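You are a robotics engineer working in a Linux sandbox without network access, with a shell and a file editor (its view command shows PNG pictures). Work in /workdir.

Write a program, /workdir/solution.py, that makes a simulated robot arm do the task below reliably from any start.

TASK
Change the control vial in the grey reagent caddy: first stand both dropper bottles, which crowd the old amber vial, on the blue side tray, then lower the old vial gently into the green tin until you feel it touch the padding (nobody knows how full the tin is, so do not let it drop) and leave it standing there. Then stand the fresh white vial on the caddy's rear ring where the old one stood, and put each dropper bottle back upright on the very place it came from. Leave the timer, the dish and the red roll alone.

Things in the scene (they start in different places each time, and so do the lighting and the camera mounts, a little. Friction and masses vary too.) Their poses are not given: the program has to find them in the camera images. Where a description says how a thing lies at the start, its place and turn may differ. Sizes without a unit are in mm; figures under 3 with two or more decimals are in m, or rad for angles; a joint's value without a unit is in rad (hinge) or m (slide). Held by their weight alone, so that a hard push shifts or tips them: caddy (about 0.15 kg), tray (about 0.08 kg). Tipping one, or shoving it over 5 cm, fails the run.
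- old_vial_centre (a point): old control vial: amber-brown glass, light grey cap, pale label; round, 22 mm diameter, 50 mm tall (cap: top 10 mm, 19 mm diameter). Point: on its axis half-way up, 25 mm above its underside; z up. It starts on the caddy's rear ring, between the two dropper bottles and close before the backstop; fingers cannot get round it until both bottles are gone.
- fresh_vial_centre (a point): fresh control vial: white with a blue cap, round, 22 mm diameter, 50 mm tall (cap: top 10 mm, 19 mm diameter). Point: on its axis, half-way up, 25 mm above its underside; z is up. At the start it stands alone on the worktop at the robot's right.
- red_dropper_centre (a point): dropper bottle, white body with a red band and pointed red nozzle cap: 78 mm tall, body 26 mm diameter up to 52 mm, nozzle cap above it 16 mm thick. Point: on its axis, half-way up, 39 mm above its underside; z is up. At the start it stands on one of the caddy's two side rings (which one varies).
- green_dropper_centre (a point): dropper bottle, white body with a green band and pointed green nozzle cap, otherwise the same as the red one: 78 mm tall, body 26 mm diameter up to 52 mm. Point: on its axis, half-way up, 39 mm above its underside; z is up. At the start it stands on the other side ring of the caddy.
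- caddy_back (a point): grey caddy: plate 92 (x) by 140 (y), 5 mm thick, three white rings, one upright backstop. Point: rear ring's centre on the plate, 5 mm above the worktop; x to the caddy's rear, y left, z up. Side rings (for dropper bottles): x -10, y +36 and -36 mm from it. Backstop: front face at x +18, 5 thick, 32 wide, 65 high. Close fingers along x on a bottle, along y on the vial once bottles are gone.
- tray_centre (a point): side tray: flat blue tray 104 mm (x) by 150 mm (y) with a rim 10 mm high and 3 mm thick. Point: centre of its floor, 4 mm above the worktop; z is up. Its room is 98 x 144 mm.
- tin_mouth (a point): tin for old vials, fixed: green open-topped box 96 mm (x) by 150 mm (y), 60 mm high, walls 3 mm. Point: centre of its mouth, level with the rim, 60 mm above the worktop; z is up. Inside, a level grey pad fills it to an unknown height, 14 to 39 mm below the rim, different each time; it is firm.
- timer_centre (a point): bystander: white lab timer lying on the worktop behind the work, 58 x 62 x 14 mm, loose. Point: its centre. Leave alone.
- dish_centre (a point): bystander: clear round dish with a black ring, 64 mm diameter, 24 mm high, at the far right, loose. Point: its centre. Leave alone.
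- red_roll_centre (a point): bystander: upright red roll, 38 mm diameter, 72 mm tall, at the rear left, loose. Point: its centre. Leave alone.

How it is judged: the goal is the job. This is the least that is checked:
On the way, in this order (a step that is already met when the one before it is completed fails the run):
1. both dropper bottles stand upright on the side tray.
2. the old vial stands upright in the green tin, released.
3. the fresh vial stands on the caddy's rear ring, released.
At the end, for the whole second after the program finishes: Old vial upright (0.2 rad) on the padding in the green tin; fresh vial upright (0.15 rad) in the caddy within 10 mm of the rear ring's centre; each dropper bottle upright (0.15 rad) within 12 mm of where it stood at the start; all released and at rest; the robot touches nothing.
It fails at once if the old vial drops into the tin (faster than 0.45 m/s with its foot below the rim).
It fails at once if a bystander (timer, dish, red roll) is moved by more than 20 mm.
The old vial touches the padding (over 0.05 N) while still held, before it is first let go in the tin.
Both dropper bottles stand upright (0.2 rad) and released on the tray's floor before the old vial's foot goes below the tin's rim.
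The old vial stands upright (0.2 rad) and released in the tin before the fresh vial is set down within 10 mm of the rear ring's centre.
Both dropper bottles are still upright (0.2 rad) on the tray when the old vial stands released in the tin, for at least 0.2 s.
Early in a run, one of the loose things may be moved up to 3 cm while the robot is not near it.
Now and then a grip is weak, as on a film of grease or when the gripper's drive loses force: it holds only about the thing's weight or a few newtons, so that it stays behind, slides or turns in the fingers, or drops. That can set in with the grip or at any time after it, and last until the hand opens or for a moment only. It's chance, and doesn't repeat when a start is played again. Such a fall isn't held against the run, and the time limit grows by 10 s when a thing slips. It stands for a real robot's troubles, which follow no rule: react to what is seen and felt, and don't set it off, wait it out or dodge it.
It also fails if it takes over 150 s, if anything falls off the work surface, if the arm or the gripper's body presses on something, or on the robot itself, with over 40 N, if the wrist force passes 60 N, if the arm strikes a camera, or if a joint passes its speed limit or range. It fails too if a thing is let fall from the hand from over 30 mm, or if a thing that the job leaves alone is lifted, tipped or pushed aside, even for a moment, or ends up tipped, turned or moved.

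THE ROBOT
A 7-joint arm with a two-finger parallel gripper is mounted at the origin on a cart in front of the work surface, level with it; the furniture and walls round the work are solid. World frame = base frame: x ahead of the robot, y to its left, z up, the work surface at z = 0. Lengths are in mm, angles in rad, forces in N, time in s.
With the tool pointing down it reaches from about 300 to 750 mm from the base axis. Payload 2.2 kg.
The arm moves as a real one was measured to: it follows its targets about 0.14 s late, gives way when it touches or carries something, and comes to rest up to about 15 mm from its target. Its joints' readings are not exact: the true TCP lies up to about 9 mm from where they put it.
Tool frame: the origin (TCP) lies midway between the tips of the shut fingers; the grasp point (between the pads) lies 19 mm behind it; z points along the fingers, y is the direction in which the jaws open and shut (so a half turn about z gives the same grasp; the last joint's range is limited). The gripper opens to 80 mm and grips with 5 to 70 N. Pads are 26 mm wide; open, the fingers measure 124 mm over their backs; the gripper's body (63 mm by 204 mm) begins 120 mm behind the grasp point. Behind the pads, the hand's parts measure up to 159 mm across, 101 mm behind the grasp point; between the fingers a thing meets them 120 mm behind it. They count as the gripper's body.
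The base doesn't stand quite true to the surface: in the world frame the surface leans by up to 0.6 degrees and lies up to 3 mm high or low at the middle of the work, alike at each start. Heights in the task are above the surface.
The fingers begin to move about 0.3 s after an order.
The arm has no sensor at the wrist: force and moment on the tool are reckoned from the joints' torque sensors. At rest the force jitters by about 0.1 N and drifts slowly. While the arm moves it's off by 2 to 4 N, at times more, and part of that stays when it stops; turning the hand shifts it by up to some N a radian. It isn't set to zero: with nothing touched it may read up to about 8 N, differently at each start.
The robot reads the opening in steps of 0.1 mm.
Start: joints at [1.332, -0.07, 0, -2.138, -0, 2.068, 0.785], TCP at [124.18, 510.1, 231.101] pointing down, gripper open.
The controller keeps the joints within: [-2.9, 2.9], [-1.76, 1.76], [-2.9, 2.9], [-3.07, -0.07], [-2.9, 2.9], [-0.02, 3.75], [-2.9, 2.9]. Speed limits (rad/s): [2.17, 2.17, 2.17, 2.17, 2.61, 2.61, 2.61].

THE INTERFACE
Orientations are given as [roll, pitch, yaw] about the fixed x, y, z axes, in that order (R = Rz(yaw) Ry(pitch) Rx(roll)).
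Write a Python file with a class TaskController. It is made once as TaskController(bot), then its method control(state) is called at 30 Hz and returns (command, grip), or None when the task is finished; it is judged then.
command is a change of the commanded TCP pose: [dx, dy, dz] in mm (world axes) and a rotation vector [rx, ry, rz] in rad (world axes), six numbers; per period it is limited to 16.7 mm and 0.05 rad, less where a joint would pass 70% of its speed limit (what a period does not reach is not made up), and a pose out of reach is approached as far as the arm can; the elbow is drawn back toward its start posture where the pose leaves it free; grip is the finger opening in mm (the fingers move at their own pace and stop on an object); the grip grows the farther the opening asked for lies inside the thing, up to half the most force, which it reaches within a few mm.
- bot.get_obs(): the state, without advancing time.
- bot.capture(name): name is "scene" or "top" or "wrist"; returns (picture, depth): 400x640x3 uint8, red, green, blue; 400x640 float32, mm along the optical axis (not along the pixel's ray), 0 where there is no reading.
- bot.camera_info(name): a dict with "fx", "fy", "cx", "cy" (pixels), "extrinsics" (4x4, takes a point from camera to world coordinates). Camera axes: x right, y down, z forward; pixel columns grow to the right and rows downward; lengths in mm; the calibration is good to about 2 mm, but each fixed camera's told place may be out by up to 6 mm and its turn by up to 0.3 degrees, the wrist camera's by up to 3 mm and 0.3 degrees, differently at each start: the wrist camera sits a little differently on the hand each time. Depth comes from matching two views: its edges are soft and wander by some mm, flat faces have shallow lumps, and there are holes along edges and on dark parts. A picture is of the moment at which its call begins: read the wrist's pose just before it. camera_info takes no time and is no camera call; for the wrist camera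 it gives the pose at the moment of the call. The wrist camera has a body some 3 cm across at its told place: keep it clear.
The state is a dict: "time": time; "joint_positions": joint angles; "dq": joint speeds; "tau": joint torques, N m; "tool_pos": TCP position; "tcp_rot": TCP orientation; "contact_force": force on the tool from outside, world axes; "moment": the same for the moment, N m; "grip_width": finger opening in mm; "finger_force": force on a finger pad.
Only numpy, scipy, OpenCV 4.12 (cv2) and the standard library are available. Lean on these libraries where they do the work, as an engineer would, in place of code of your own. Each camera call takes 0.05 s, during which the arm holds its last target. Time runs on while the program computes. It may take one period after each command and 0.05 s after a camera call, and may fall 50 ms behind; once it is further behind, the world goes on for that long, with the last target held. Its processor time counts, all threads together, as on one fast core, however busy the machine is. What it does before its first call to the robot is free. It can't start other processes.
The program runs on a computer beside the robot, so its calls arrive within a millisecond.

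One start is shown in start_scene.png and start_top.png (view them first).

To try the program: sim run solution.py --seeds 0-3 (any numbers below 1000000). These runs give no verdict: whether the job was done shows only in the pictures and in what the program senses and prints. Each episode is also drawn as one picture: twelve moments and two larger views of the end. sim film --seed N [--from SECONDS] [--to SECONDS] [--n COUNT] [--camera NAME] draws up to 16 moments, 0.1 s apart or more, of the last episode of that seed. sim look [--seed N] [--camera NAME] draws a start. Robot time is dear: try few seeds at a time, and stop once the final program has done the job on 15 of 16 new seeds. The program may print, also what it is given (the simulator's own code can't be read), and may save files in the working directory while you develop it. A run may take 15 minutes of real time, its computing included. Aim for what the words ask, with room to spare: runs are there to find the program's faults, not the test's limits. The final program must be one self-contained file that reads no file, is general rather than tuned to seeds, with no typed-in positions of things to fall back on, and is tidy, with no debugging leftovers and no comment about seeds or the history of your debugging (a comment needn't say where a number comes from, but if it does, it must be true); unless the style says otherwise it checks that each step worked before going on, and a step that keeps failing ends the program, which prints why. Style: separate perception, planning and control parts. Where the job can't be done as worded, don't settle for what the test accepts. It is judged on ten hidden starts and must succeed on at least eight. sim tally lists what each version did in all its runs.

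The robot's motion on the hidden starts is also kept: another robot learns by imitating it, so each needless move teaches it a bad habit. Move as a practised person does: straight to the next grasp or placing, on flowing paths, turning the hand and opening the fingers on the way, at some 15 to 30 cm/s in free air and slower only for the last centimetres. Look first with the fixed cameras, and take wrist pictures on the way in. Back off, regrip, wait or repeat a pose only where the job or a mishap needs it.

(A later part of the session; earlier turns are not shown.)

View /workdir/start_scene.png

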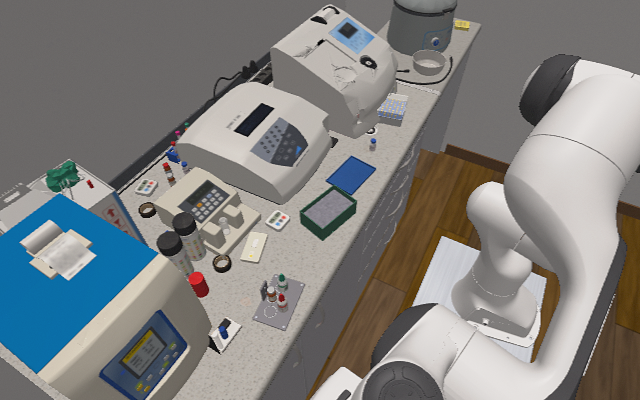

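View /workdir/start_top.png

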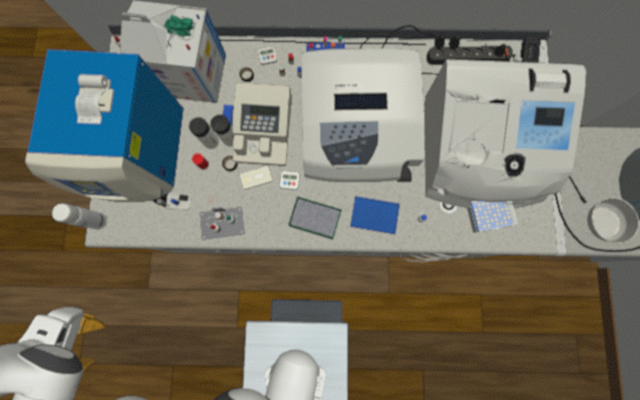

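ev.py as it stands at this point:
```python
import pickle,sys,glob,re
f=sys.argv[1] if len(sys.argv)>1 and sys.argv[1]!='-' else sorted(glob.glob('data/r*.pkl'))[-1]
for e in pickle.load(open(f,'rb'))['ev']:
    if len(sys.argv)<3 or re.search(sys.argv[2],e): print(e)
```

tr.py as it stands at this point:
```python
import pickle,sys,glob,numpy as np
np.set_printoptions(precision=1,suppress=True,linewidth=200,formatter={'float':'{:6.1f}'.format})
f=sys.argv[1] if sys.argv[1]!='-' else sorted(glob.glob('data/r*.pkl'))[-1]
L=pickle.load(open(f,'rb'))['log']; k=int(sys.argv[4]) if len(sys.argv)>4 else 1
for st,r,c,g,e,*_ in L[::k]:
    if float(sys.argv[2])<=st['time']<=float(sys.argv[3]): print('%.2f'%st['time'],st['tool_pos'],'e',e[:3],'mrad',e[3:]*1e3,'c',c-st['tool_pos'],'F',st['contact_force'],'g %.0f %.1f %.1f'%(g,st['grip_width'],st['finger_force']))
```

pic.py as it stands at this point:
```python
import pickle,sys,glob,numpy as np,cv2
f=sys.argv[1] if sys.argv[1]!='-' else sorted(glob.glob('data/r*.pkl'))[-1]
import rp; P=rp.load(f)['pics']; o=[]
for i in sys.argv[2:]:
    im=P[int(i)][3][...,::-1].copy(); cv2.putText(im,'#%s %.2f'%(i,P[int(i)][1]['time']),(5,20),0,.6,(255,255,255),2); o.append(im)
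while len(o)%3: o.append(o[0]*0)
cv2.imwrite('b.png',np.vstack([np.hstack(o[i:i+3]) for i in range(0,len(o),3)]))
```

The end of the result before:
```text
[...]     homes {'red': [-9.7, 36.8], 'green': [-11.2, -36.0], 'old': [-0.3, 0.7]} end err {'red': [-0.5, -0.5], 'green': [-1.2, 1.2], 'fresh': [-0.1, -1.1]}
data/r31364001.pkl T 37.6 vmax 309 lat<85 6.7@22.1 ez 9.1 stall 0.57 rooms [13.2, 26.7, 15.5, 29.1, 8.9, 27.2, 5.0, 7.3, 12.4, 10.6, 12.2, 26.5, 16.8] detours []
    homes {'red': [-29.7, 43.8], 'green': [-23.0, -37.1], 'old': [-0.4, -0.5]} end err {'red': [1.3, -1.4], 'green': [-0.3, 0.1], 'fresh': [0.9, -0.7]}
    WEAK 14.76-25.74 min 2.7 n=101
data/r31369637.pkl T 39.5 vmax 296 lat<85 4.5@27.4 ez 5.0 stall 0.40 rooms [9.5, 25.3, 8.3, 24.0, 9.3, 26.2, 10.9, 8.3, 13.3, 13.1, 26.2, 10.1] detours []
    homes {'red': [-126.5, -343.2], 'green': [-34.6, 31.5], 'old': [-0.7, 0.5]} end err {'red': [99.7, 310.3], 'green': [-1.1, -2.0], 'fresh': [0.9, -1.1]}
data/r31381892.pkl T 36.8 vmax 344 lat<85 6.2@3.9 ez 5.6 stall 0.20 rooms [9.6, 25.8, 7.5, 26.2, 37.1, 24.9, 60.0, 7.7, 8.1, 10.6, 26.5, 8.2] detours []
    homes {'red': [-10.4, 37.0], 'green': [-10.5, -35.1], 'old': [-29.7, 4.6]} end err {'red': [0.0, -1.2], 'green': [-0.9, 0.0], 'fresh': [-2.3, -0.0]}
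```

```bash
cd /workdir; python3 ev.py data/r31293176.pkl 'placing|standing|refine'| awk '$1>3 && $1<17'; echo; python3 ev.py data/r31303901.pkl | awk '$1>16 && $1<21'; echo; python3 ev.py data/r31364001.pkl | awk '$1>18 && $1<23'; python3 tr.py data/r31364001.pkl 19.5 20.1;python3 tr.py data/r31291988.pkl 3.4 4.3; python3 ev.py data/r31291988.pkl | awk '$1>3 && $1<4'
```

```text
4.09 placing 4ms [524.2 280.2  23. ] yaw 1.74 pitch -0.00 room 25.2
4.83 refine_site #6 22ms (104, 150) [553.6 318.7   3.1] -0.153 4.0
4.83 placing 3ms [548.7 287.1  26.2] yaw 1.74 pitch -0.00 room 21.1
5.08 refine_site #7 15ms (104, 150) [553.7 318.5   3.9] -0.150 4.0
5.08 placing 7ms [548.9 287.   26.9] yaw 1.74 pitch -0.00 room 21.4
6.71 find_standing #8 14ms red bottle [548.3 286.3   8.3] ax 0.00 0.00 1.00 d=[ 1.1  0.8 -2.5] loc=[ 62.9 146.4   6.8]
7.22 refine_site #9 19ms ((92, 140), None)
7.22 find_standing #9 2ms green bottle NONE
7.31 find_standing #9 1ms old vial NONE
7.41 refine_site #10 23ms (92, 140) [470.6 136.8   1.8] 0.038 5.0
7.41 find_standing #10 8ms green bottle NONE
7.49 find_standing #10 0ms old vial NONE
7.72 refine_site #11 25ms (92, 140) [470.7 136.8   1.8] 0.034 5.0
7.72 find_standing #11 11ms green bottle [463.1 165.5   7.2] ax 0.00 0.00 1.00 d=[-0.2  0.4 -0. ] loc=[-26.6  29.    5.4]
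7.81 find_standing #11 7ms old vial NONE
9.31 placing 4ms [556.4 333.2  28.8] yaw 1.87 pitch 0.00 room -10.0
9.31 placing 11ms [472.6  11.1  22.8] yaw 1.87 pitch 0.00 room 23.7
11.64 find_standing #14 7ms green bottle [470.7  12.5   1.3] ax 0.00 0.00 1.00 d=[ 1.4  0.4 -0.2] loc=[ -24.3 -124.3   -0.6]
11.72 find_standing #15 8ms green bottle [470.7  12.    1.4] ax 0.00 0.00 1.00 d=[-0.  -0.4  0.1] loc=[ -24.3 -124.7   -0.5]
13.24 placing 3ms [556.4 333.3  28.5] yaw 1.87 pitch 0.00 room -10.0
13.24 placing 7ms [472.5  11.2  22.5] yaw 1.87 pitch 0.00 room 23.8
15.14 find_standing #18 11ms green bottle [471.4  11.4   1.4] ax 0.00 0.00 1.00 d=[ 1.7 -0.4  0. ] loc=[ -23.6 -125.3   -0.5]
15.22 find_standing #19 11ms green bottle [471.3  11.1   1.1] ax 0.00 0.00 1.00 d=[-0.  -0.3 -0.2] loc=[ -23.7 -125.6   -0.7]
16.74 placing 4ms [556.3 333.7  28.6] yaw 1.87 pitch 0.00 room -10.0
16.74 placing 7ms [472.4  11.5  22.5] yaw 1.87 pitch 0.00 room 24.1

16.18 stop_on_contact 0ms pos [ 470.6 -252.8   56.8] push 6.6
16.95 find_standing #18 11ms old vial [ 473.6 -255.    38.4] ax 0.00 0.00 1.00 d=[ 0.5 -1.4 -0.9] loc=[  45.5 -189.1   38.8]
16.95 grasp 9ms [ 506.2 -488.2   16. ] yaw 0.11 pitch 0.00 room 0.0
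16.95 route 0ms n=1 delay 0.00 T 1.38 
17.53 find_standing #19 11ms fresh vial [ 503.8 -499.    -0.5] ax 0.00 0.00 1.00 d=[ -5.3 -11.1   0.5] loc=[ 143.3 -414.7   -0.1]
17.53 find_clutter #19 3ms 1548
17.53 grasp 27ms [ 500.8 -499.3   16.5] yaw 0.11 pitch 0.00 room -0.5
17.82 find_standing #20 8ms fresh vial [ 502.7 -499.2   -1.3] ax 0.00 0.00 1.00 d=[-1.1 -0.2 -0.7] loc=[ 142.3 -415.2   -0.8]
17.82 find_clutter #20 0ms 934
17.82 grasp 24ms [ 499.9 -498.3   15.7] yaw -0.29 pitch 0.00 room -2.1
18.20 find_anywhere #21 79ms fresh vial [ 501.9 -499.    -1.6] ax 0.00 0.00 1.00
18.20 grasp 11ms [ 499.  -499.6   15.4] yaw 0.19 pitch 0.00 room 3.6
18.20 route 3ms n=1 delay 0.00 T 0.51 
18.28 find_standing #22 8ms fresh vial [ 502.  -499.1   -1.7] ax 0.00 0.00 1.00 d=[ 0.  -0.1 -0.1] loc=[ 141.5 -415.3   -1.3]
18.28 find_clutter #22 3ms 592
18.28 grasp 15ms [ 499.  -499.6   15.3] yaw 0.19 pitch 0.00 room 3.5
18.28 descent 4ms delay 0.00 before arrival 0.43
19.83 find_in_hand #23 15ms fresh vial [ 3.4  0.  18.7] ax -0.01 0.00 -1.00 | fresh vial [ 2.   0.  18.5] ax 0.00 0.00 -1.00
19.83 placing 3ms [480.7 -60.   23.1] yaw -0.29 pitch -0.00 room 7.7
19.83 route 3ms n=1 delay 0.00 T 2.13 
20.38 find_in_hand #24 11ms fresh vial [ 3.3  0.  18.7] ax -0.01 0.00 -1.00 | fresh vial [ 2.6  0.  18.5] ax 0.00 0.00 -1.00
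20.93 find_in_hand #25 11ms fresh vial [ 3.4  0.  18.5] ax -0.01 0.00 -1.00 | fresh vial [ 2.9  0.  18.5] ax 0.00 0.00 -1.00

18.74 find_standing #22 8ms old vial [ 465.6 -279.3   45.3] ax 0.00 0.00 1.00 d=[-0.6 -0.5  2.3] loc=[  -1.9 -488.1   41.2]
18.74 grasp 11ms [ 556.4 -347.7   20.1] yaw -0.34 pitch 0.00 room 30.0
18.74 route 4ms n=1 delay 0.00 T 0.93 
19.12 find_standing #23 7ms fresh vial [ 570.8 -371.2    3.1] ax 0.00 0.00 1.00 d=[ 11.6 -22.5   0. ] loc=[ 110.4 -571.3   -1. ]
19.12 find_clutter #23 7ms 2278
19.12 grasp 23ms [ 568.  -370.2   20.1] yaw -0.34 pitch 0.00 room 7.9
19.41 find_standing #24 8ms fresh vial [ 569.9 -371.5    3.1] ax 0.00 0.00 1.00 d=[-0.9 -0.4 -0. ] loc=[ 109.5 -571.8   -1. ]
19.41 find_clutter #24 4ms 1530
19.41 grasp 31ms [ 567.1 -370.5   20.1] yaw -0.34 pitch 0.00 room 5.0
19.41 descent 4ms delay 0.00 before arrival 0.34
19.99 stop_on_contact 0ms pos [ 568.5 -370.1   34.2] push 11.4
20.82 refine_site #25 11ms (96, 150) [ 463.8 -282.3    1.7] -0.212 44.0
20.82 find_anywhere #25 111ms fresh vial [ 569.7 -371.5    3. ] ax 0.00 0.00 1.00
20.91 find_standing #25 1ms old vial NONE
20.91 grasp 11ms [ 566.9 -370.5   20. ] yaw -0.34 pitch 0.00 room 7.3
20.91 route 3ms n=1 delay 0.00 T 0.34 
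20.94 find_standing #26 7ms fresh vial [ 569.5 -371.5    2.8] ax 0.00 0.00 1.00 d=[-0.2 -0.  -0.2] loc=[ 109.1 -571.8   -1.3]
20.94 find_clutter #26 3ms 1156
20.94 grasp 27ms [ 566.7 -370.5   19.8] yaw -0.34 pitch 0.00 room 7.3
20.94 descent 8ms delay 0.00 before arrival 0.34
22.46 find_in_hand #27 19ms fresh vial [ 8.3  0.  15.3] ax -0.05 0.00 -1.00 | fresh vial [ 7.8  0.  13.9] ax -0.01 0.00 -1.00
22.46 placing 4ms [498.8 207.8  23. ] yaw -0.08 pitch 0.00 room 12.6
22.46 route 4ms n=1 delay 0.00 T 2.66 
19.52 [ 566.3 -369.2  115.4] e [  -1.9    3.0   -1.9] mrad [   7.6    4.0   -1.0] c [   0.6    5.2  -27.7] F [   6.4    3.3    4.4] g 38 37.7 0.0
19.56 [ 569.1 -372.4  113.5] e [  -3.0    4.1   -1.8] mrad [   8.4    6.2   -0.4] c [  -5.1   10.8  -36.3] F [   6.8    4.7    3.8] g 38 37.9 0.0
19.59 [ 569.8 -373.7  109.8] e [  -2.8    4.0   -0.7] mrad [   8.0    6.4   -0.4] c [  -2.6    9.4  -39.5] F [   4.7    4.0    3.0] g 38 37.9 0.0
19.62 [ 569.1 -373.5  104.4] e [  -1.9    3.2    1.3] mrad [   7.4    5.1   -0.9] c [   0.4    6.1  -41.8] F [   5.7    4.7    1.7] g 38 38.0 0.0
19.66 [ 567.9 -372.1   97.7] e [  -0.7    1.7    3.5] mrad [   5.9    2.8   -1.7] c [   5.4   -0.7  -39.8] F [   4.4    4.1    2.4] g 38 38.0 0.0
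19.69 [ 566.6 -370.2   90.3] e [   0.5   -0.3    5.5] mrad [   3.4   -0.9   -2.9] c [   9.9   -7.9  -36.5] F [   3.8    5.9    1.6] g 38 38.0 0.0
19.73 [ 565.6 -368.3   82.8] e [   1.5   -2.2    6.9] mrad [   0.6   -5.4   -4.4] c [  12.4  -13.2  -33.7] F [   4.1    6.4    1.8] g 38 38.0 0.0
19.76 [ 565.3 -367.2   75.4] e [   1.8   -3.4    7.6] mrad [  -1.5   -9.4   -5.7] c [  11.9  -14.8  -31.9] F [   4.1    7.2    0.8] g 38 38.0 0.0
19.79 [ 565.7 -367.0   68.2] e [   1.4   -3.5    7.4] mrad [  -1.9  -11.2   -6.6] c [   9.7  -13.0  -30.7] F [   4.3    6.1    2.2] g 38 38.0 0.0
19.82 [ 566.3 -367.7   61.3] e [   0.8   -2.8    6.9] mrad [  -1.1  -11.5   -6.7] c [   7.9   -9.8  -28.2] F [   2.6    7.0    2.8] g 38 38.0 0.0
19.86 [ 566.9 -368.8   54.4] e [   0.2   -1.7    6.2] mrad [   0.5  -10.5   -6.3] c [   6.8   -5.9  -24.5] F [   4.3    6.0    1.3] g 38 38.0 0.0
19.89 [ 567.3 -370.0   47.8] e [  -0.2   -0.5    5.5] mrad [   2.2   -9.1   -5.5] c [   6.4   -2.6  -19.7] F [   3.4    5.5    1.9] g 38 38.0 0.2
19.93 [ 567.6 -370.9   41.7] e [  -0.5    0.4    4.7] mrad [   3.2   -8.0   -4.8] c [   6.0   -1.0  -14.9] F [   3.4    7.9    6.4] g 38 38.0 2.5
19.96 [ 567.8 -370.9   36.9] e [  -0.7    0.4    3.3] mrad [   2.8   -7.6   -4.8] c [   5.3   -3.5  -13.8] F [   1.7   13.2   10.7] g 38 38.0 5.3
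19.99 [ 568.5 -370.1   34.2] e [  -1.4   -0.4   -0.5] mrad [   1.8   -6.7   -5.7] c [  -0.3   -7.7   -6.1] F [   0.0   13.2   13.5] g 34 38.0 7.4
20.02 [ 568.6 -368.8   33.1] e [  -1.5   -1.7    0.6] mrad [  -0.3   -7.2   -5.6] c [   0.9  -12.0   10.7] F [   0.2   13.1    9.2] g 34 38.0 5.3
20.06 [ 568.6 -368.2   32.7] e [  -1.5   -2.4    1.3] mrad [  -1.5   -7.4   -5.3] c [   2.8  -14.0   26.1] F [   0.2   12.5    8.4] g 34 38.0 4.8
20.09 [ 568.4 -368.4   33.2] e [  -1.3   -2.1    1.6] mrad [  -1.7   -7.2   -4.8] c [   3.3  -11.5   33.2] F [   2.0   11.8    5.4] g 34 38.0 4.7
3.42 [ 430.9 -188.2  127.3] e [   0.3   -5.1   -0.6] mrad [ -11.3   12.9    0.0] c [  27.8  -79.2  -11.0] F [  -0.7    4.9    1.1] g 42 80.0 0.0
3.45 [ 434.6 -195.8  126.1] e [   0.1   -5.9   -0.7] mrad [ -15.5   13.4   -1.1] c [  26.1  -80.1  -12.1] F [  -0.2    3.7    0.4] g 42 80.0 0.0
3.48 [ 438.5 -205.1  125.3] e [  -0.2   -4.9   -1.1] mrad [ -17.3   14.2   -2.6] c [  24.2  -74.9  -14.7] F [   1.3    4.9   -0.1] g 42 80.0 0.0
3.52 [ 442.5 -216.3  124.8] e [  -0.5   -2.3   -1.8] mrad [ -14.8   15.3   -4.2] c [  23.3  -73.8  -18.7] F [   0.3    3.4    0.9] g 42 79.6 0.0
3.60 [ 451.6 -246.6  123.2] e [  -0.6    6.3   -3.3] mrad [   4.0   15.3   -3.2] c [  19.0  -35.5  -21.8] F [   0.5    2.0    2.6] g 42 73.8 0.0
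3.63 [ 454.4 -257.8  121.9] e [   0.2    8.8   -3.2] mrad [  14.0   12.6   -3.4] c [  23.0  -22.6  -21.5] F [   2.5   -0.9    2.5] g 42 70.8 0.0
3.67 [ 456.7 -266.5  119.9] e [   1.3    9.2   -2.3] mrad [  21.6    8.3   -2.2] c [  24.9  -21.3  -21.3] F [   0.6   -1.3    3.5] g 42 67.6 0.0
3.70 [ 459.0 -272.1  117.3] e [   2.1    6.9   -1.1] mrad [  24.6    3.4   -0.3] c [  23.6  -29.3  -21.7] F [  -1.2    0.9    3.4] g 42 64.2 0.0
3.73 [ 462.0 -275.3  114.5] e [   2.0    2.9    0.0] mrad [  24.4   -0.9    0.4] c [  18.0  -39.2  -24.5] F [   0.8    0.5    1.6] g 42 61.0 0.0
3.77 [ 465.6 -277.8  111.7] e [   0.9   -1.2    0.6] mrad [  22.7   -4.0   -0.2] c [   9.4  -45.4  -29.9] F [   0.9    4.4    2.9] g 42 57.7 0.0
3.80 [ 469.5 -280.9  108.8] e [  -1.0   -3.7    0.6] mrad [  21.0   -5.4   -1.8] c [   0.1  -44.0  -36.9] F [   1.9    5.3    4.0] g 42 54.3 0.0
3.83 [ 472.8 -285.4  105.3] e [  -2.7   -3.9    0.3] mrad [  20.3   -5.6   -3.6] c [  -6.9  -35.1  -43.3] F [   2.3    3.7    2.0] g 42 51.0 0.0
3.87 [ 474.4 -290.9  100.9] e [  -3.1   -2.3    0.2] mrad [  19.8   -7.3   -4.8] c [  -6.6  -23.5  -47.0] F [   2.5    4.3    4.3] g 42 47.7 0.0
3.90 [ 474.3 -296.6   95.1] e [  -2.1    0.5    0.7] mrad [  19.9   -9.8   -4.5] c [  -1.8  -10.6  -46.9] F [   2.9    1.7    3.0] g 42 44.8 0.0
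3.93 [ 472.9 -301.7   88.0] e [  -0.1    3.6    1.7] mrad [  21.0  -12.5   -2.5] c [   4.6    0.2  -44.3] F [   2.8    1.4    3.4] g 42 43.4 0.0
3.97 [ 470.9 -305.4   80.1] e [   2.2    5.9    3.0] mrad [  22.3  -15.6    0.8] c [   9.6    6.6  -41.4] F [  -0.1   -0.3    1.9] g 42 42.7 0.0
4.00 [ 469.3 -307.2   72.0] e [   4.0    7.1    4.0] mrad [  23.1  -19.6    4.6] c [  12.5    7.5  -38.5] F [  -1.4   -0.7    1.7] g 42 42.3 0.0
4.03 [ 468.6 -307.2   64.2] e [   4.7    6.8    4.5] mrad [  23.3  -23.5    8.1] c [  12.5    3.2  -35.4] F [  -0.5    0.4   -0.5] g 42 42.2 0.0
4.07 [ 469.0 -305.8   56.7] e [   4.4    5.3    4.7] mrad [  22.7  -26.6    9.9] c [  10.1   -3.3  -31.5] F [  -0.4    0.6    1.5] g 42 42.1 0.0
4.10 [ 470.1 -303.5   49.7] e [   3.2    3.1    4.6] mrad [  21.7  -28.1   10.8] c [   6.8   -9.4  -25.9] F [   1.0    3.3    1.0] g 42 42.0 0.0
4.13 [ 471.4 -301.3   42.9] e [   1.9    0.9    4.6] mrad [  20.7  -28.4   11.3] c [   4.4  -13.4  -19.0] F [   1.4    3.2    2.0] g 42 42.0 0.0
4.17 [ 472.5 -299.8   36.7] e [   0.9   -0.7    4.8] mrad [  19.3  -27.9   11.0] c [   3.8  -14.4  -11.6] F [  -0.0    4.2    1.6] g 42 42.0 0.0
4.20 [ 472.8 -299.1   31.2] e [   0.5   -1.4    5.1] mrad [  17.8  -27.4   10.4] c [   5.3  -12.7   -4.3] F [   2.5    3.3    1.6] g 42 42.0 0.0
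4.23 [ 472.4 -299.2   26.5] e [   1.0   -1.2    5.3] mrad [  15.9  -27.4   10.3] c [   8.7   -8.9    2.1] F [   0.8    4.7    1.0] g 6 42.0 0.0
4.27 [ 471.4 -299.8   22.9] e [   1.9   -0.6    5.4] mrad [  13.5  -28.0   10.6] c [  12.3   -4.7    6.4] F [   1.3    3.0   -1.0] g 6 42.0 0.0
4.30 [ 470.5 -300.6   20.6] e [   2.9    0.2    5.2] mrad [  10.6  -28.9   11.7] c [  14.9   -1.5    8.4] F [   0.7    3.5   -0.4] g 6 42.0 0.0
3.23 refine_site #2 27ms (92, 140) [ 481.7 -264.4   -1.6] -0.214 5.0
3.23 find_standing #2 16ms red bottle [ 475.1 -299.8    3.1] ax 0.00 0.00 1.00 d=[ 1.1 -8.2 -0.3] loc=[-18.9 -36.    4.7]
3.32 find_standing #2 0ms green bottle NONE
3.32 find_standing #2 0ms old vial NONE
3.32 grasp 11ms [ 475.1 -299.8   23.1] yaw 1.36 pitch 0.00 room 7.0
3.55 refine_site #3 19ms (92, 140) [ 480.1 -265.1   -2. ] -0.212 5.0
3.55 find_standing #3 8ms red bottle [ 473.3 -300.4    2.6] ax 0.00 0.00 1.00 d=[-0.3  0.  -0.1] loc=[-19.2 -36.    4.6]
3.63 find_standing #3 9ms green bottle [ 500.2 -229.6    3.2] ax 0.00 0.00 1.00 d=[ 1.2 -7.5  0.2] loc=[-7.8 38.9  5.2]
3.63 find_standing #3 11ms old vial [ 499.4 -268.3    2.2] ax 0.00 0.00 1.00 d=[-0.3  0.9 -0.8] loc=[-0.4  0.9  4.2]
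3.63 grasp 11ms [ 473.3 -300.4   22.6] yaw 1.36 pitch 0.00 room 7.0
3.63 descent 4ms delay 0.00 before arrival 0.43
```

```bash
cd /workdir; python3 pic.py data/r31303901.pkl 19 20 23; cp b.png c.png; python3 pic.py data/r31364001.pkl 23 24 27; cp b.png d.png;  python3 pic.py data/r31293176.pkl 6 7 8; python3 -c "
import cv2,numpy as np;cv2.imwrite('b.png',np.vstack([cv2.imread(f) for f in ('c.png','d.png','b.png')]))"
cat > fit3.py <<'E'
import pickle,numpy as np
from scipy.optimize import least_squares
from scipy import signal
np.set_printoptions(precision=3,suppress=True)
for f in ('data/r31291988.pkl','data/r31381892.pkl'):
  L=pickle.load(open(f,'rb'))['log']
  t=np.array([l[0]['time'] for l in L]);x=np.array([l[0]['tool_pos'] for l in L]);c=np.array([l[2] for l in L])
  for ax in (1,2,0):
    tt=np.arange(t[0],t[-1],1/300)
    cc=c[np.searchsorted(t,tt+1e-5)-1,ax]; v=np.gradient(np.interp(tt,t,x[:,ax]),tt)
    def res(p):
        tau,lag,ine,fr=p
        u=signal.lfilter(*signal.bilinear([1],[tau/2,1],300),signal.lfilter(*signal.bilinear([1],[tau/2,1],300),cc-cc[0]))-fr*np.tanh(v/15)
        y=signal.lfilter(*signal.bilinear([1],[ine,lag,1],300),u)+cc[0]
        e=np.interp(t,tt,y)-x[:,ax]; return e-signal.filtfilt(*signal.butter(1,.03),e)
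    r=least_squares(res,[.03,.12,.012,3],bounds=([.001,0,0,0],[1,1,1,20]));print(ax,r.x,r.fun.std())
E
python3 fit3.py; python3 tr.py data/r31291988.pkl 3.05 3.45
```

View /workdir/b.png

```text
1 [0.04  0.115 0.011 1.119] 1.394744332036799
2 [0.056 0.123 0.012 0.656] 1.8675510951963625
0 [0.051 0.209 0.005 0.   ] 2.2603246948286313
1 [0.046 0.106 0.01  0.817] 1.174769338525124
2 [0.068 0.115 0.011 0.345] 1.6136059250983055
0 [0.026 0.28  0.004 0.   ] 2.3288539907393107
3.07 [ 394.8 -103.2  140.2] e [  -1.1   -4.1   -0.9] mrad [ -11.5   18.1   -2.9] c [  26.3  -63.8   -9.1] F [   1.2    4.1    1.2] g 80 80.0 0.0
3.10 [ 398.6 -111.8  139.0] e [  -1.3   -3.7   -0.8] mrad [ -14.3   17.2   -2.9] c [  25.0  -61.0   -9.2] F [  -0.5    2.9    2.2] g 80 80.0 0.0
3.13 [ 402.4 -121.2  137.8] e [  -1.6   -2.4   -0.9] mrad [ -15.6   16.8   -2.5] c [  24.2  -56.1   -9.6] F [   0.1    3.1    0.7] g 80 80.0 0.0
3.17 [ 406.1 -131.1  136.7] e [  -1.7   -0.7   -0.9] mrad [ -15.2   16.5   -1.7] c [  24.3  -51.4  -10.1] F [   0.2    1.9    2.7] g 80 80.0 0.0
3.20 [ 409.5 -140.8  135.6] e [  -1.6    0.8   -1.1] mrad [ -13.3   16.2   -0.6] c [  27.7  -54.4  -11.7] F [   1.7    0.7    0.7] g 42 80.0 0.0
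3.28 [ 418.0 -161.5  132.8] e [  -1.1    1.1   -1.3] mrad [ -10.6   16.3    1.5] c [  24.3  -48.6  -11.4] F [   0.1    2.8    2.5] g 42 80.0 0.0
3.32 [ 421.2 -168.9  131.5] e [  -0.8    0.3   -1.2] mrad [  -8.2   15.4    1.3] c [  26.3  -56.3  -11.7] F [   0.5    1.7    1.6] g 42 80.0 0.0
3.35 [ 424.2 -175.6  130.1] e [  -0.2   -1.2   -1.1] mrad [  -6.1   13.9    1.2] c [  28.5  -64.4  -11.5] F [  -0.1    3.2    1.8] g 42 80.0 0.0
3.38 [ 427.4 -181.8  128.7] e [   0.2   -3.3   -0.9] mrad [  -7.3   13.0    0.8] c [  28.7  -72.9  -11.1] F [  -0.7    4.9    3.7] g 42 80.0 0.0
3.42 [ 430.9 -188.2  127.3] e [   0.3   -5.1   -0.6] mrad [ -11.3   12.9    0.0] c [  27.8  -79.2  -11.0] F [  -0.7    4.9    1.1] g 42 80.0 0.0
3.45 [ 434.6 -195.8  126.1] e [   0.1   -5.9   -0.7] mrad [ -15.5   13.4   -1.1] c [  26.1  -80.1  -12.1] F [  -0.2    3.7    0.4] g 42 80.0 0.0
```

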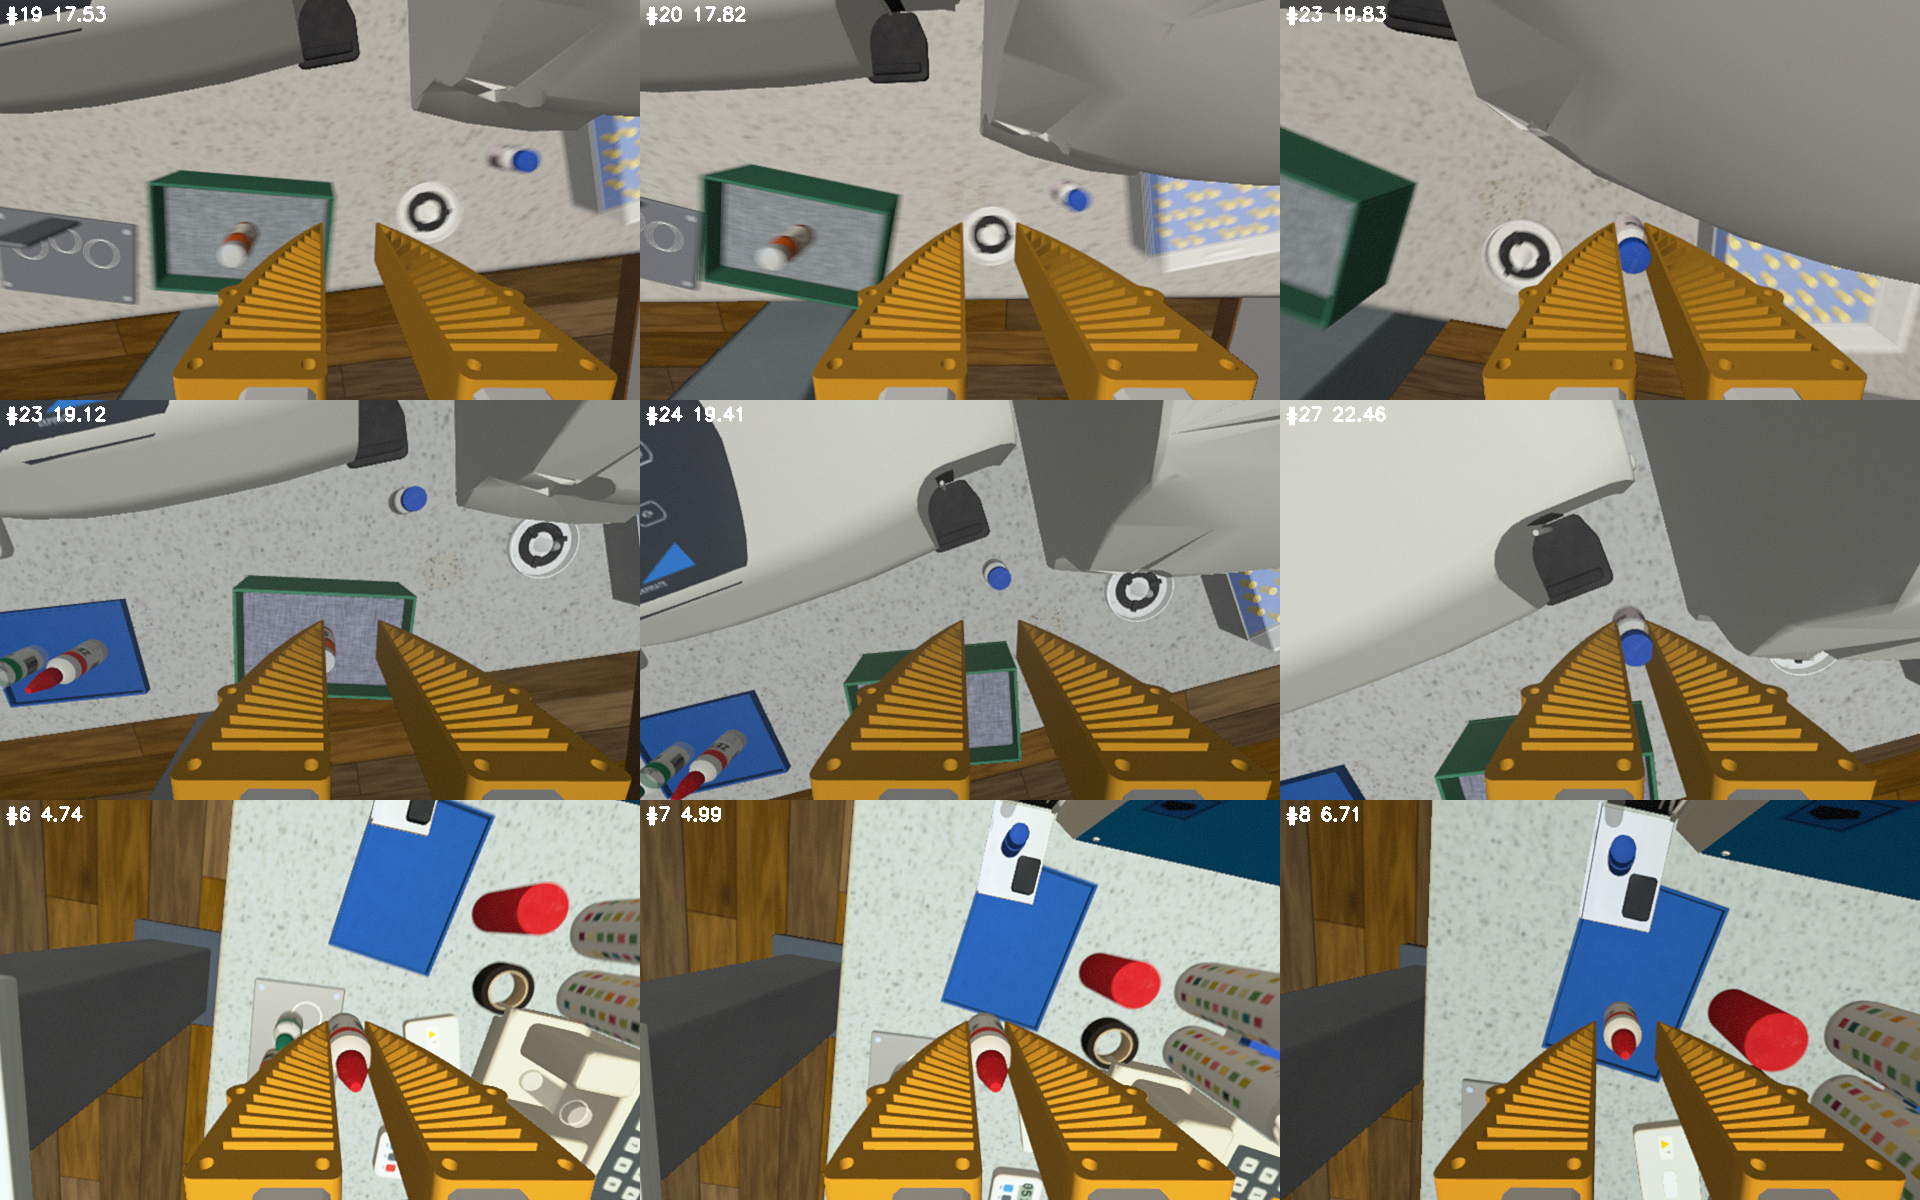

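```bash
cd /workdir; cat > tune.py <<'E'
import numpy as np, itertools, solution as S
def sim(kp,kd,ki,hs,lead,ine,lag,fr,tau):
    st=[S.Stroke(0.2,[400,0,0,0,0]),S.Stroke(3,[-90,0,0,0,0])]
    T=np.arange(0,5.4,1/600);R=sum(s.at(T)[:,0] for s in st);ref=lambda t:R[int(t*600)]
    x=v=a=b=0;c=0;bias=0;pe=0;t=0;el=1/30;E=[];caps=[.8,1.35,1.62,3.2]
    while t<5:
        h=.05 if caps and t>caps[0] else 0
        if h: caps.pop(0)
        ah=t+(1/30+h)/2+lead; r0,r1,r2=ref(max(ah-.05,0)),ref(ah),ref(ah+.05)
        e=ref(t)-x; bias+=ki*e*el
        n=r1+(.14-lead)*(r2-r0)/.1+.012*(r2-2*r1+r0)/.0025+2*np.tanh((r2-r0)/.1/20)+bias+(kp*e+kd*(e-pe)/el)*(hs if h else 1)
        c+=np.clip(n-c,-16,16);pe=e;el=1/30+h
        for _ in range(round(el*600)):
            a+=(c-a)/(tau/2)/600;b+=(a-b)/(tau/2)/600
            v+=(b-x-lag*v-fr*np.tanh(v/8))/ine/600;x+=v/600
        t+=el;E.append(ref(t)-x)
    E=np.array(E);return np.sqrt((E**2).mean()),abs(E).max()
P=[(.011,.11,3,.045),(.014,.1,1,.05),(.008,.13,7,.04),(.012,.12,5,.06)]
out=[]
for g in itertools.product((.5,1,1.5),(.05,.1,.15),(3,5,7),(.5,1),(0,.02,.04)):
    r=np.array([sim(*g,*p) for p in P]);out.append((r[:,0].mean().round(2),r[:,1].max().round(1),g))
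for o in sorted(out)[:14]: print(o)
print([o for o in out if o[2]==(1.5,.1,7,1,0)])
E
python3 tune.py
```

```text
(np.float64(1.13), np.float64(4.2), (1.5, 0.15, 7, 1, 0.02))
(np.float64(1.16), np.float64(3.7), (1.5, 0.15, 7, 1, 0.04))
(np.float64(1.18), np.float64(3.7), (1.5, 0.15, 7, 0.5, 0.04))
(np.float64(1.18), np.float64(4.2), (1.5, 0.15, 7, 0.5, 0.02))
(np.float64(1.25), np.float64(4.7), (1.5, 0.1, 7, 1, 0.02))
(np.float64(1.27), np.float64(4.1), (1.5, 0.1, 7, 1, 0.04))
(np.float64(1.27), np.float64(4.4), (1.5, 0.15, 5, 1, 0.02))
(np.float64(1.28), np.float64(3.8), (1.5, 0.15, 5, 1, 0.04))
(np.float64(1.28), np.float64(4.1), (1.5, 0.1, 7, 0.5, 0.04))
(np.float64(1.28), np.float64(4.7), (1, 0.15, 7, 1, 0.02))
(np.float64(1.29), np.float64(4.2), (1, 0.15, 7, 1, 0.04))
(np.float64(1.3), np.float64(4.7), (1.5, 0.1, 7, 0.5, 0.02))
(np.float64(1.31), np.float64(4.2), (1, 0.15, 7, 0.5, 0.04))
(np.float64(1.32), np.float64(4.0), (1.5, 0.15, 5, 0.5, 0.04))
[(np.float64(1.67), np.float64(5.9), (1.5, 0.1, 7, 1, 0))]
```

```bash
cd /workdir; wc -l solution.py; sed -n '/^def find_clutter/,/^# Control/p' solution.py
```

```text
1436 solution.py
def find_clutter(view, scene, centre, target):
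    """Points of unknown things round a place; low ones may be taller than they show."""
    points, _ = view.patch(centre, np.array([80, 80, 30]), stride=3)
    plane = worktop_plane(points, centre, 2)
    if plane is None:
        return np.empty((0, 3))
    heights = points[:, 2] - plane[0]
    keep = (heights > 6) & (heights < 100) & (np.hypot(*(points - centre)[:, :2].T) < 80)
    keep &= np.all([site.outline_distance(points) > 10 for site in scene.sites], axis=0)
    points = points[keep]
    points = points[(scene.distance(points) > 12) & (target.distance(points) > 12)]
    points = points[cKDTree(points).query_ball_point(points, 7, return_length=True) >= 4]
    return np.vstack([points, np.column_stack([points[:, :2], np.maximum(points[:, 2], plane[0] + 24)])])


# ======================================================================================
# Planning
# ======================================================================================

LINKS = [(0, 333, 0), (0, 0, -1), (0, 316, 1), (82.5, 0, 1), (-82.5, 384, -1), (0, 0, 1), (88, 0, 1)]
TOOL_LENGTH = 312.3
JOINT_LOW = np.array([-2.9, -1.76, -2.9, -3.07, -2.9, -0.02, -2.9])
JOINT_HIGH = np.array([2.9, 1.76, 2.9, -0.07, 2.9, 3.75, 2.9])
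JOINT_SPEED = np.array([2.17] * 4 + [2.61] * 3)


def kinematics(joints):
    """TCP position, TCP rotation and Jacobian (in m and rad)."""
    rotation, position, axes, origins = np.eye(3), np.zeros(3), [], []
    for (a, d, twist), angle in zip(LINKS, joints):
        position = position + a * rotation[:, 0]
        if twist:
            rotation = rotation @ [[1, 0, 0], [0, 0, -twist], [0, twist, 0]]
        position = position + d * rotation[:, 2]
        rotation = rotation @ turn(angle)
        axes.append(rotation[:, 2])
        origins.append(position)
    position = position + TOOL_LENGTH * rotation[:, 2]
    jacobian = np.vstack([np.cross(axes, (position - origins) / 1000).T, np.transpose(axes)])
    return position, rotation @ turn(-np.pi / 4), jacobian


def joint_margin(joints, posture, start, goal):
    """Least room to a joint's limit on a straight move; negative if the goal is out of reach."""
    margin = np.inf
    for share in np.clip(np.linspace(-0.2, 1.2, 18), 0, 1):
        pose = start + share * (goal - start)
        position, rotation, jacobian = kinematics(joints)
        error = np.r_[(pose[:3] - position) / 1000,
                      Rotation.from_matrix(hand_rotation(pose) @ rotation.T).as_rotvec()]
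        inverse = np.linalg.pinv(jacobian, rcond=0.01)
        step = inverse @ error + 0.2 * (np.eye(7) - inverse @ jacobian) @ (posture - joints)
        joints = joints + step / max(1, abs(step).max() / 0.4)
        if share > 0.2:
            margin = min(margin, (joints - JOINT_LOW).min(), (JOINT_HIGH - joints).min())
    return margin if np.linalg.norm(error) < 0.01 else -1.0


class Stroke:
    """A smooth change of the hand pose.  Strokes add up, so overlapping ones round the corners."""
    SPEED, ACCELERATION, TURN_SPEED, TURN_ACCELERATION = 270, 850, 1.1, 3.5

    def __init__(self, start, change, speed=SPEED, base_swing=0.0, duration=0.34):
        self.start, self.change = start, np.array(change, float)
        length, angle = np.linalg.norm(self.change[:3]), np.linalg.norm(self.change[3:])
        cruise = max(length / speed, max(angle, abs(self.change[3] - base_swing)) / self.TURN_SPEED)
        effort = np.pi / 2 * max(length / self.ACCELERATION, angle / self.TURN_ACCELERATION)
        self.span = max(cruise, np.sqrt(effort), duration / 2)
        self.ramp = min(max(effort / self.span, duration / 2), self.span)
        self.end = start + self.span + self.ramp

    def _run_up(self, t):
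        t = np.maximum(t, 0)
        return np.where(t < self.ramp, t / 2 - self.ramp / (2 * np.pi) * np.sin(np.pi * t / self.ramp),
                        t - self.ramp / 2)

    def at(self, times):
        t = np.asarray(times) - self.start
        return np.multiply.outer((self._run_up(t) - self._run_up(t - self.span)) / self.span, self.change)


def upward(height):
    return np.array([0, 0, height, 0, 0], float)


def sideways(change):
    """Size of a pose change apart from its height, with turns counted at the fingers' reach."""
    return np.hypot(change[..., 0], change[..., 1]) + 40 * np.hypot(change[..., 3], change[..., 4])


def finger_points(opening):
    return np.array([(x, side * (opening / 2 + y), -back)
                     for side in (-1, 1) for back in (0, 10, 20, 30, 42, 56, 75)
                     for x in np.linspace(-FINGER_HALF_WIDTH, FINGER_HALF_WIDTH, 5)
                     for y in np.linspace(0, finger_thickness(back), 2 + back // 14)])


BULK = np.array([*product((-16, 16), (-80, -40, 40, 80), (-120,)),                       # finger mounts
                 *product((-32, 0, 32), np.linspace(-102, 102, 9), (-139, -200)),        # gripper body
                 *product((55, 92), (-38, 0), (-168, -205)),                             # camera
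                 *((62 * np.cos(a), 62 * np.sin(a), z)                                   # wrist
                   for a in np.arange(8) * np.pi / 4 for z in (-240, -310, -380))], float)


class Planner:
    """Chooses grasps, placings and paths by the room they leave."""
    NEAR_MARGIN, ROOM_MARGIN, JAW_PLAY = 7, 30, 16

    def __init__(self, scene, posture):
        self.scene, self.room, self.posture = scene, scene.room, posture
        self.clutter = np.empty((0, 3))

    def clearances(self, poses, opening, ignore=None, held=None):
        """For each pose, the room left to the things of the job and to everything else."""
        poses = np.asarray(poses)
        near = finger_points(opening)
        if held is not None:
            near = np.vstack([near, held.skin()[0][::11]])
        rotations = np.array([hand_rotation(pose) for pose in poses])
        points = np.vstack([near, BULK]) @ rotations.transpose(0, 2, 1) + poses[:, None, :3]
        low = points[..., 2] < 150
        things = np.full(low.shape, 60.0)
        things[low] = self.scene.distance(points[low], ignore)
        if len(self.clutter):
            clutter = cKDTree(self.clutter).query(points[low], distance_upper_bound=20)[0]
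            things[low] = np.minimum(things[low], clutter - 2)
        room = np.minimum(self.room.distance(points).min(1), points[:, len(near):, 2].min(1))
        return things.min(1), room

    def cheapest(self, poses, extra, opening, start, joints, shape, held=None):
        """Index of the reachable pose with the best blend of room and economy, and its room."""
        poses = np.asarray(poses)
        things, room = self.clearances(poses, opening, shape, held)
        cost = (extra + 1.5 * abs(poses[:, 3] - start[3])
                + 8 * np.maximum(1 - things / self.NEAR_MARGIN, 0) ** 2 - 0.05 * np.minimum(things, 12)
                + 20 * (things < 0)
                + 12 * np.maximum(1 - room / self.ROOM_MARGIN, 0) ** 2)
        last_joint = np.pi / 4 + np.arctan2(poses[:, 1], poses[:, 0]) - poses[:, 3]
        cost[abs(last_joint) > 2.7] += 100
        out_of_reach = set()
        for index in np.argsort(cost):
            turned = tuple(poses[index, 3:])
            if turned in out_of_reach:
                continue
            if not turned[1] or joint_margin(joints, self.posture, start, poses[index]) > 0.08:
                return index, min(things[index], room[index])
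            out_of_reach.add(turned)
        return None, -np.inf

    def yaws(self, shape, point, start, stride=1):
        """Turns of the hand to try, each with a cost.  On the caddy the fingers had best close
        along its x on a bottle and along its y on a vial."""
        steps = np.arange(-12, 13, stride) * np.pi / 24
        if self.scene.site_at(point) is not self.scene.caddy:
            return [(start[3] + step, 0) for step in steps]
        best = self.scene.caddy.yaw + (np.pi / 2 if shape in (RED, GREEN) else 0)
        return [(best + step, 2.5 * abs(step)) for step in steps]

    def grasp(self, body, start, joints):
        """Hand pose for picking a thing up, and the room it leaves."""
        shape = body.shape
        opening = 2 * shape.radius + self.JAW_PLAY
        poses, extra = [], []
        if body.upright:
            best = -3 if shape in (OLD, FRESH) else 0       # keeps the fingers off the backstop
            for (yaw, cost), shift in product(self.yaws(shape, body.foot, start), (0, -3, 3)):
                poses.append([*(body.foot + UP * shape.grip_height + shift * turn(yaw)[:, 0]), yaw, 0])
                extra.append(cost + 0.3 * abs(shift - best))
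        else:
            heading, rise = np.arctan2(body.axis[1], body.axis[0]), np.arcsin(body.axis[2])
            # The hand leans toward the thing's top, so that turning it a quarter turn stands the thing up.
            # Set off to one side, a finger can wedge the thing away from a wall that it has rolled to.
            turns = [n for n in range(-2, 3) if -2.4 < heading + n * np.pi < 3.9]
            for half_turns, lean, along, aside in product(turns, (0.8, 0.6, 0.4, 0, -0.4), (0, -7, 7),
                                                          (0, -6, 6, -11, 11)):
                point = body.foot + body.axis * (shape.grip_height + 4 + along) + aside * turn(heading)[:, 1]
                lean = max(lean - abs(rise), min(lean, 0))
                lowest = self.scene.floor(body.centre) + FINGER_HALF_WIDTH * abs(np.sin(lean)) + 3
                point[2] = max(point[2] - 7, lowest)
                poses.append([*point, heading + half_turns * np.pi, lean * (-1) ** half_turns])
                extra.append(3 * abs(lean + abs(rise) - 0.8) + 8 * (lean + abs(rise) < 0.3)
                             + 0.15 * abs(along) + 0.025 * aside ** 2)
        poses = np.array(poses, float)
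        inside = self.scene.tin.outline_distance(body.centre) < 0
        jaws = np.column_stack([np.sin(poses[:, 3]), -np.cos(poses[:, 3]), np.zeros(len(poses))]) * opening / 2
        across_wall = np.any([(self.scene.tin.outline_distance(poses[:, :3] + side * jaws) < 0) != inside
                              for side in (-1, 1)], axis=0)
        poses, extra = poses[~across_wall], np.array(extra)[~across_wall]
        index, room = self.cheapest(poses, extra, opening, start, joints, shape) if len(poses) else (None, 0)
        if index is None:
            raise Failure(f"the {shape.name} lies out of reach")
        return poses[index], room

    def placing(self, held, spots, start, joints, lying=False):
        """Hand pose that sets the held thing down on one of the spots, and the room it leaves."""
        shape = held.shape
        tilt = np.arctan2(held.axis[0], -held.axis[2])
        pitch = np.sign(tilt) * np.pi / 2 - tilt if lying else -tilt * (abs(tilt) > 0.07)
        if abs(pitch) > 1.25:
            return None, -np.inf
        if lying:
            yaws = [(-np.pi / 2, 0), (np.pi / 2, 0)]
        elif abs(pitch) > 0.3:
            yaws = [(start[3] + step * np.pi / 9, 0) for step in range(-9, 10)]
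        else:
            yaws = self.yaws(shape, spots[0][0], start, 1 if len(spots) == 1 else 3)
        poses, extra = [], []
        for (spot, spot_cost), (yaw, yaw_cost) in product(spots, yaws):
            pose = np.array([0, 0, 0, yaw, pitch])
            anchor = held.centre if lying else held.foot
            pose[:3] = spot + UP * shape.radius * lying - hand_rotation(pose) @ anchor
            poses.append(pose)
            extra.append(spot_cost + yaw_cost)
        opening = 2 * shape.radius + self.JAW_PLAY - 4
        index, room = self.cheapest(poses, np.array(extra), opening, start, joints, shape)
        return (None if index is None else poses[index]), room

    def spots(self, shape, site, homes, planned):
        """The best spots on a site for a thing to stand on, each with a cost."""
        caddy, tray, _ = self.scene.sites
        returning, count = [], 4
        if site is caddy:
            x, y = homes.get(shape, RING_ON_PLATE)[:2]
            places = [(x + dx, y + dy, 0.5 * np.hypot(dx, dy)) for dx, dy in product((0, -3, 3), repeat=2)]
            returning = [Body(other, caddy.on_floor(home), UP) for other, home in homes.items() if other is not shape]
            wanted, count = self.NEAR_MARGIN, 1
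        elif site is tray:
            places = [(x, y, abs(x) / 20 + abs(abs(y) - 32) / 16)
                      for x, y in product((0, -18, 18), range(-48, 49, 16))]
            wanted = 36
        else:
            places, wanted = [(0, y, abs(y) / 30) for y in (0, -20, 20, -35, 35)], 20
        spots = np.array([site.on_floor(place) for place in places])
        columns = spots[:, None] + np.outer([15, 35], UP)
        room = np.min([self.scene.distance(columns, shape)] + [body.distance(columns) for body in returning], (0, 2))
        costs = np.array(places)[:, 2] + 5 * np.maximum(1 - (room - shape.radius) / wanted, 0) ** 2
        if site is not caddy:
            costs += 0.2 * np.maximum(45 - self.room.distance(spots), 0)
            costs += [0 if planned is None else 0.08 * gap(place, planned) for place in places]
        return [(spots[i], costs[i]) for i in np.argsort(costs)[:count]]

    def lookouts(self, near):
        """Poses from which the wrist camera sees stretches of the bench, the likeliest first."""
        line = np.array([site.origin for site in self.scene.sites])
        ys = sorted(np.linspace(line[:, 1].min() - 120, line[:, 1].max(), 4), key=lambda y: abs(y - near[1]))
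        poses = np.array([(line[:, 0].mean() + x, y, z, 0, 0) for x, z in ((-70, 170), (40, 200)) for y in ys])
        return list(poses[self.clearances(poses, FULL_OPENING)[1] > self.ROOM_MARGIN])

    def free_spots(self, near, shape):
        """Bare places on the worktop, each with a cost, for standing a thing up again."""
        line = np.array([site.origin for site in self.scene.sites])
        grid = np.array([(x, y, 0) for x in line[:, 0].mean() + np.arange(-40, 61, 20)
                         for y in np.arange(line[:, 1].min() - 150, line[:, 1].max() + 100, 20)])
        room = np.minimum.reduce([site.outline_distance(grid) for site in self.scene.sites]
                                 + [self.room.distance(grid), self.scene.distance(grid + UP * 20, shape)])
        cost = 0.2 * np.maximum(50 - room, 0) + 0.005 * np.hypot(*(grid - near)[:, :2].T)
        best = [i for i in np.argsort(cost)[:8] if room[i] > shape.radius + 8]
        return [(grid[i] + UP * self.scene.worktop(grid[i]), cost[i]) for i in best]

    def slack(self, path, opening, held):
        """Room to spare along a path.  It may be as tight as its ends are, but only close to them."""
        things, room = self.clearances(path, opening, held and held.shape, held)
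        wanted = [min(things[end], self.NEAR_MARGIN) - 1.5 + 0.7 * sideways(path - path[end]) for end in (0, -1)]
        return min((things - np.minimum(np.minimum(*wanted), 13)).min(),
                   room.min() - min(self.ROOM_MARGIN, room[0] - 3, room[-1] - 3))

    def route(self, now, reference, start, goal, opening, held):
        """Strokes to the goal: as early and as straight as the room allows."""
        outward = unit(np.array([*(start[:2] + goal[:2]), 0, 0, 0]))
        swing = np.arctan2(goal[1], goal[0]) - np.arctan2(start[1], start[0])
        best, best_slack = None, -np.inf
        for bow, rise, delay in [(0, 0, 0), (0, 0, 0.08), (0, 0, 0.16), (0, 0, 0.3), (40, 0, 0.2),
                                 (0, 40, 0.3), (90, 0, 0.3), (50, 80, 0.5)]:
            main = Stroke(now + delay, goal - start, base_swing=swing)
            strokes = [main]
            if bow or rise:
                detour = upward(rise) - bow * outward
                out = Stroke(now + (0 if rise else delay), detour)
                strokes += [out, Stroke(max(main.end - (out.end - out.start), out.end - 0.3), -detour)]
            end = max(stroke.end for stroke in strokes)
            times = now + (end - now) * np.linspace(0, 1, 28) ** 1.5
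            slack = self.slack(reference(times) + sum(stroke.at(times) for stroke in strokes), opening, held)
            if slack > best_slack + 1 or slack >= 0:
                best, best_slack = strokes, slack
            if slack >= 0:
                break
        return best

    def descent(self, now, reference, arrival, change, speed, opening, held):
        """The stroke down to a grasp or placing, begun as long before the arrival as the room allows."""
        for start in np.arange(max(now, arrival + 0.25 - Stroke(0, change, speed).end), arrival - 0.1, 0.07):
            stroke = Stroke(start, change, speed)
            times = np.linspace(start, stroke.end, 14)
            if self.slack(reference(times) + stroke.at(times), opening, held) >= 0:
                return stroke
        return Stroke(max(now, arrival - 0.1), change, speed)


# ======================================================================================
# Control
```

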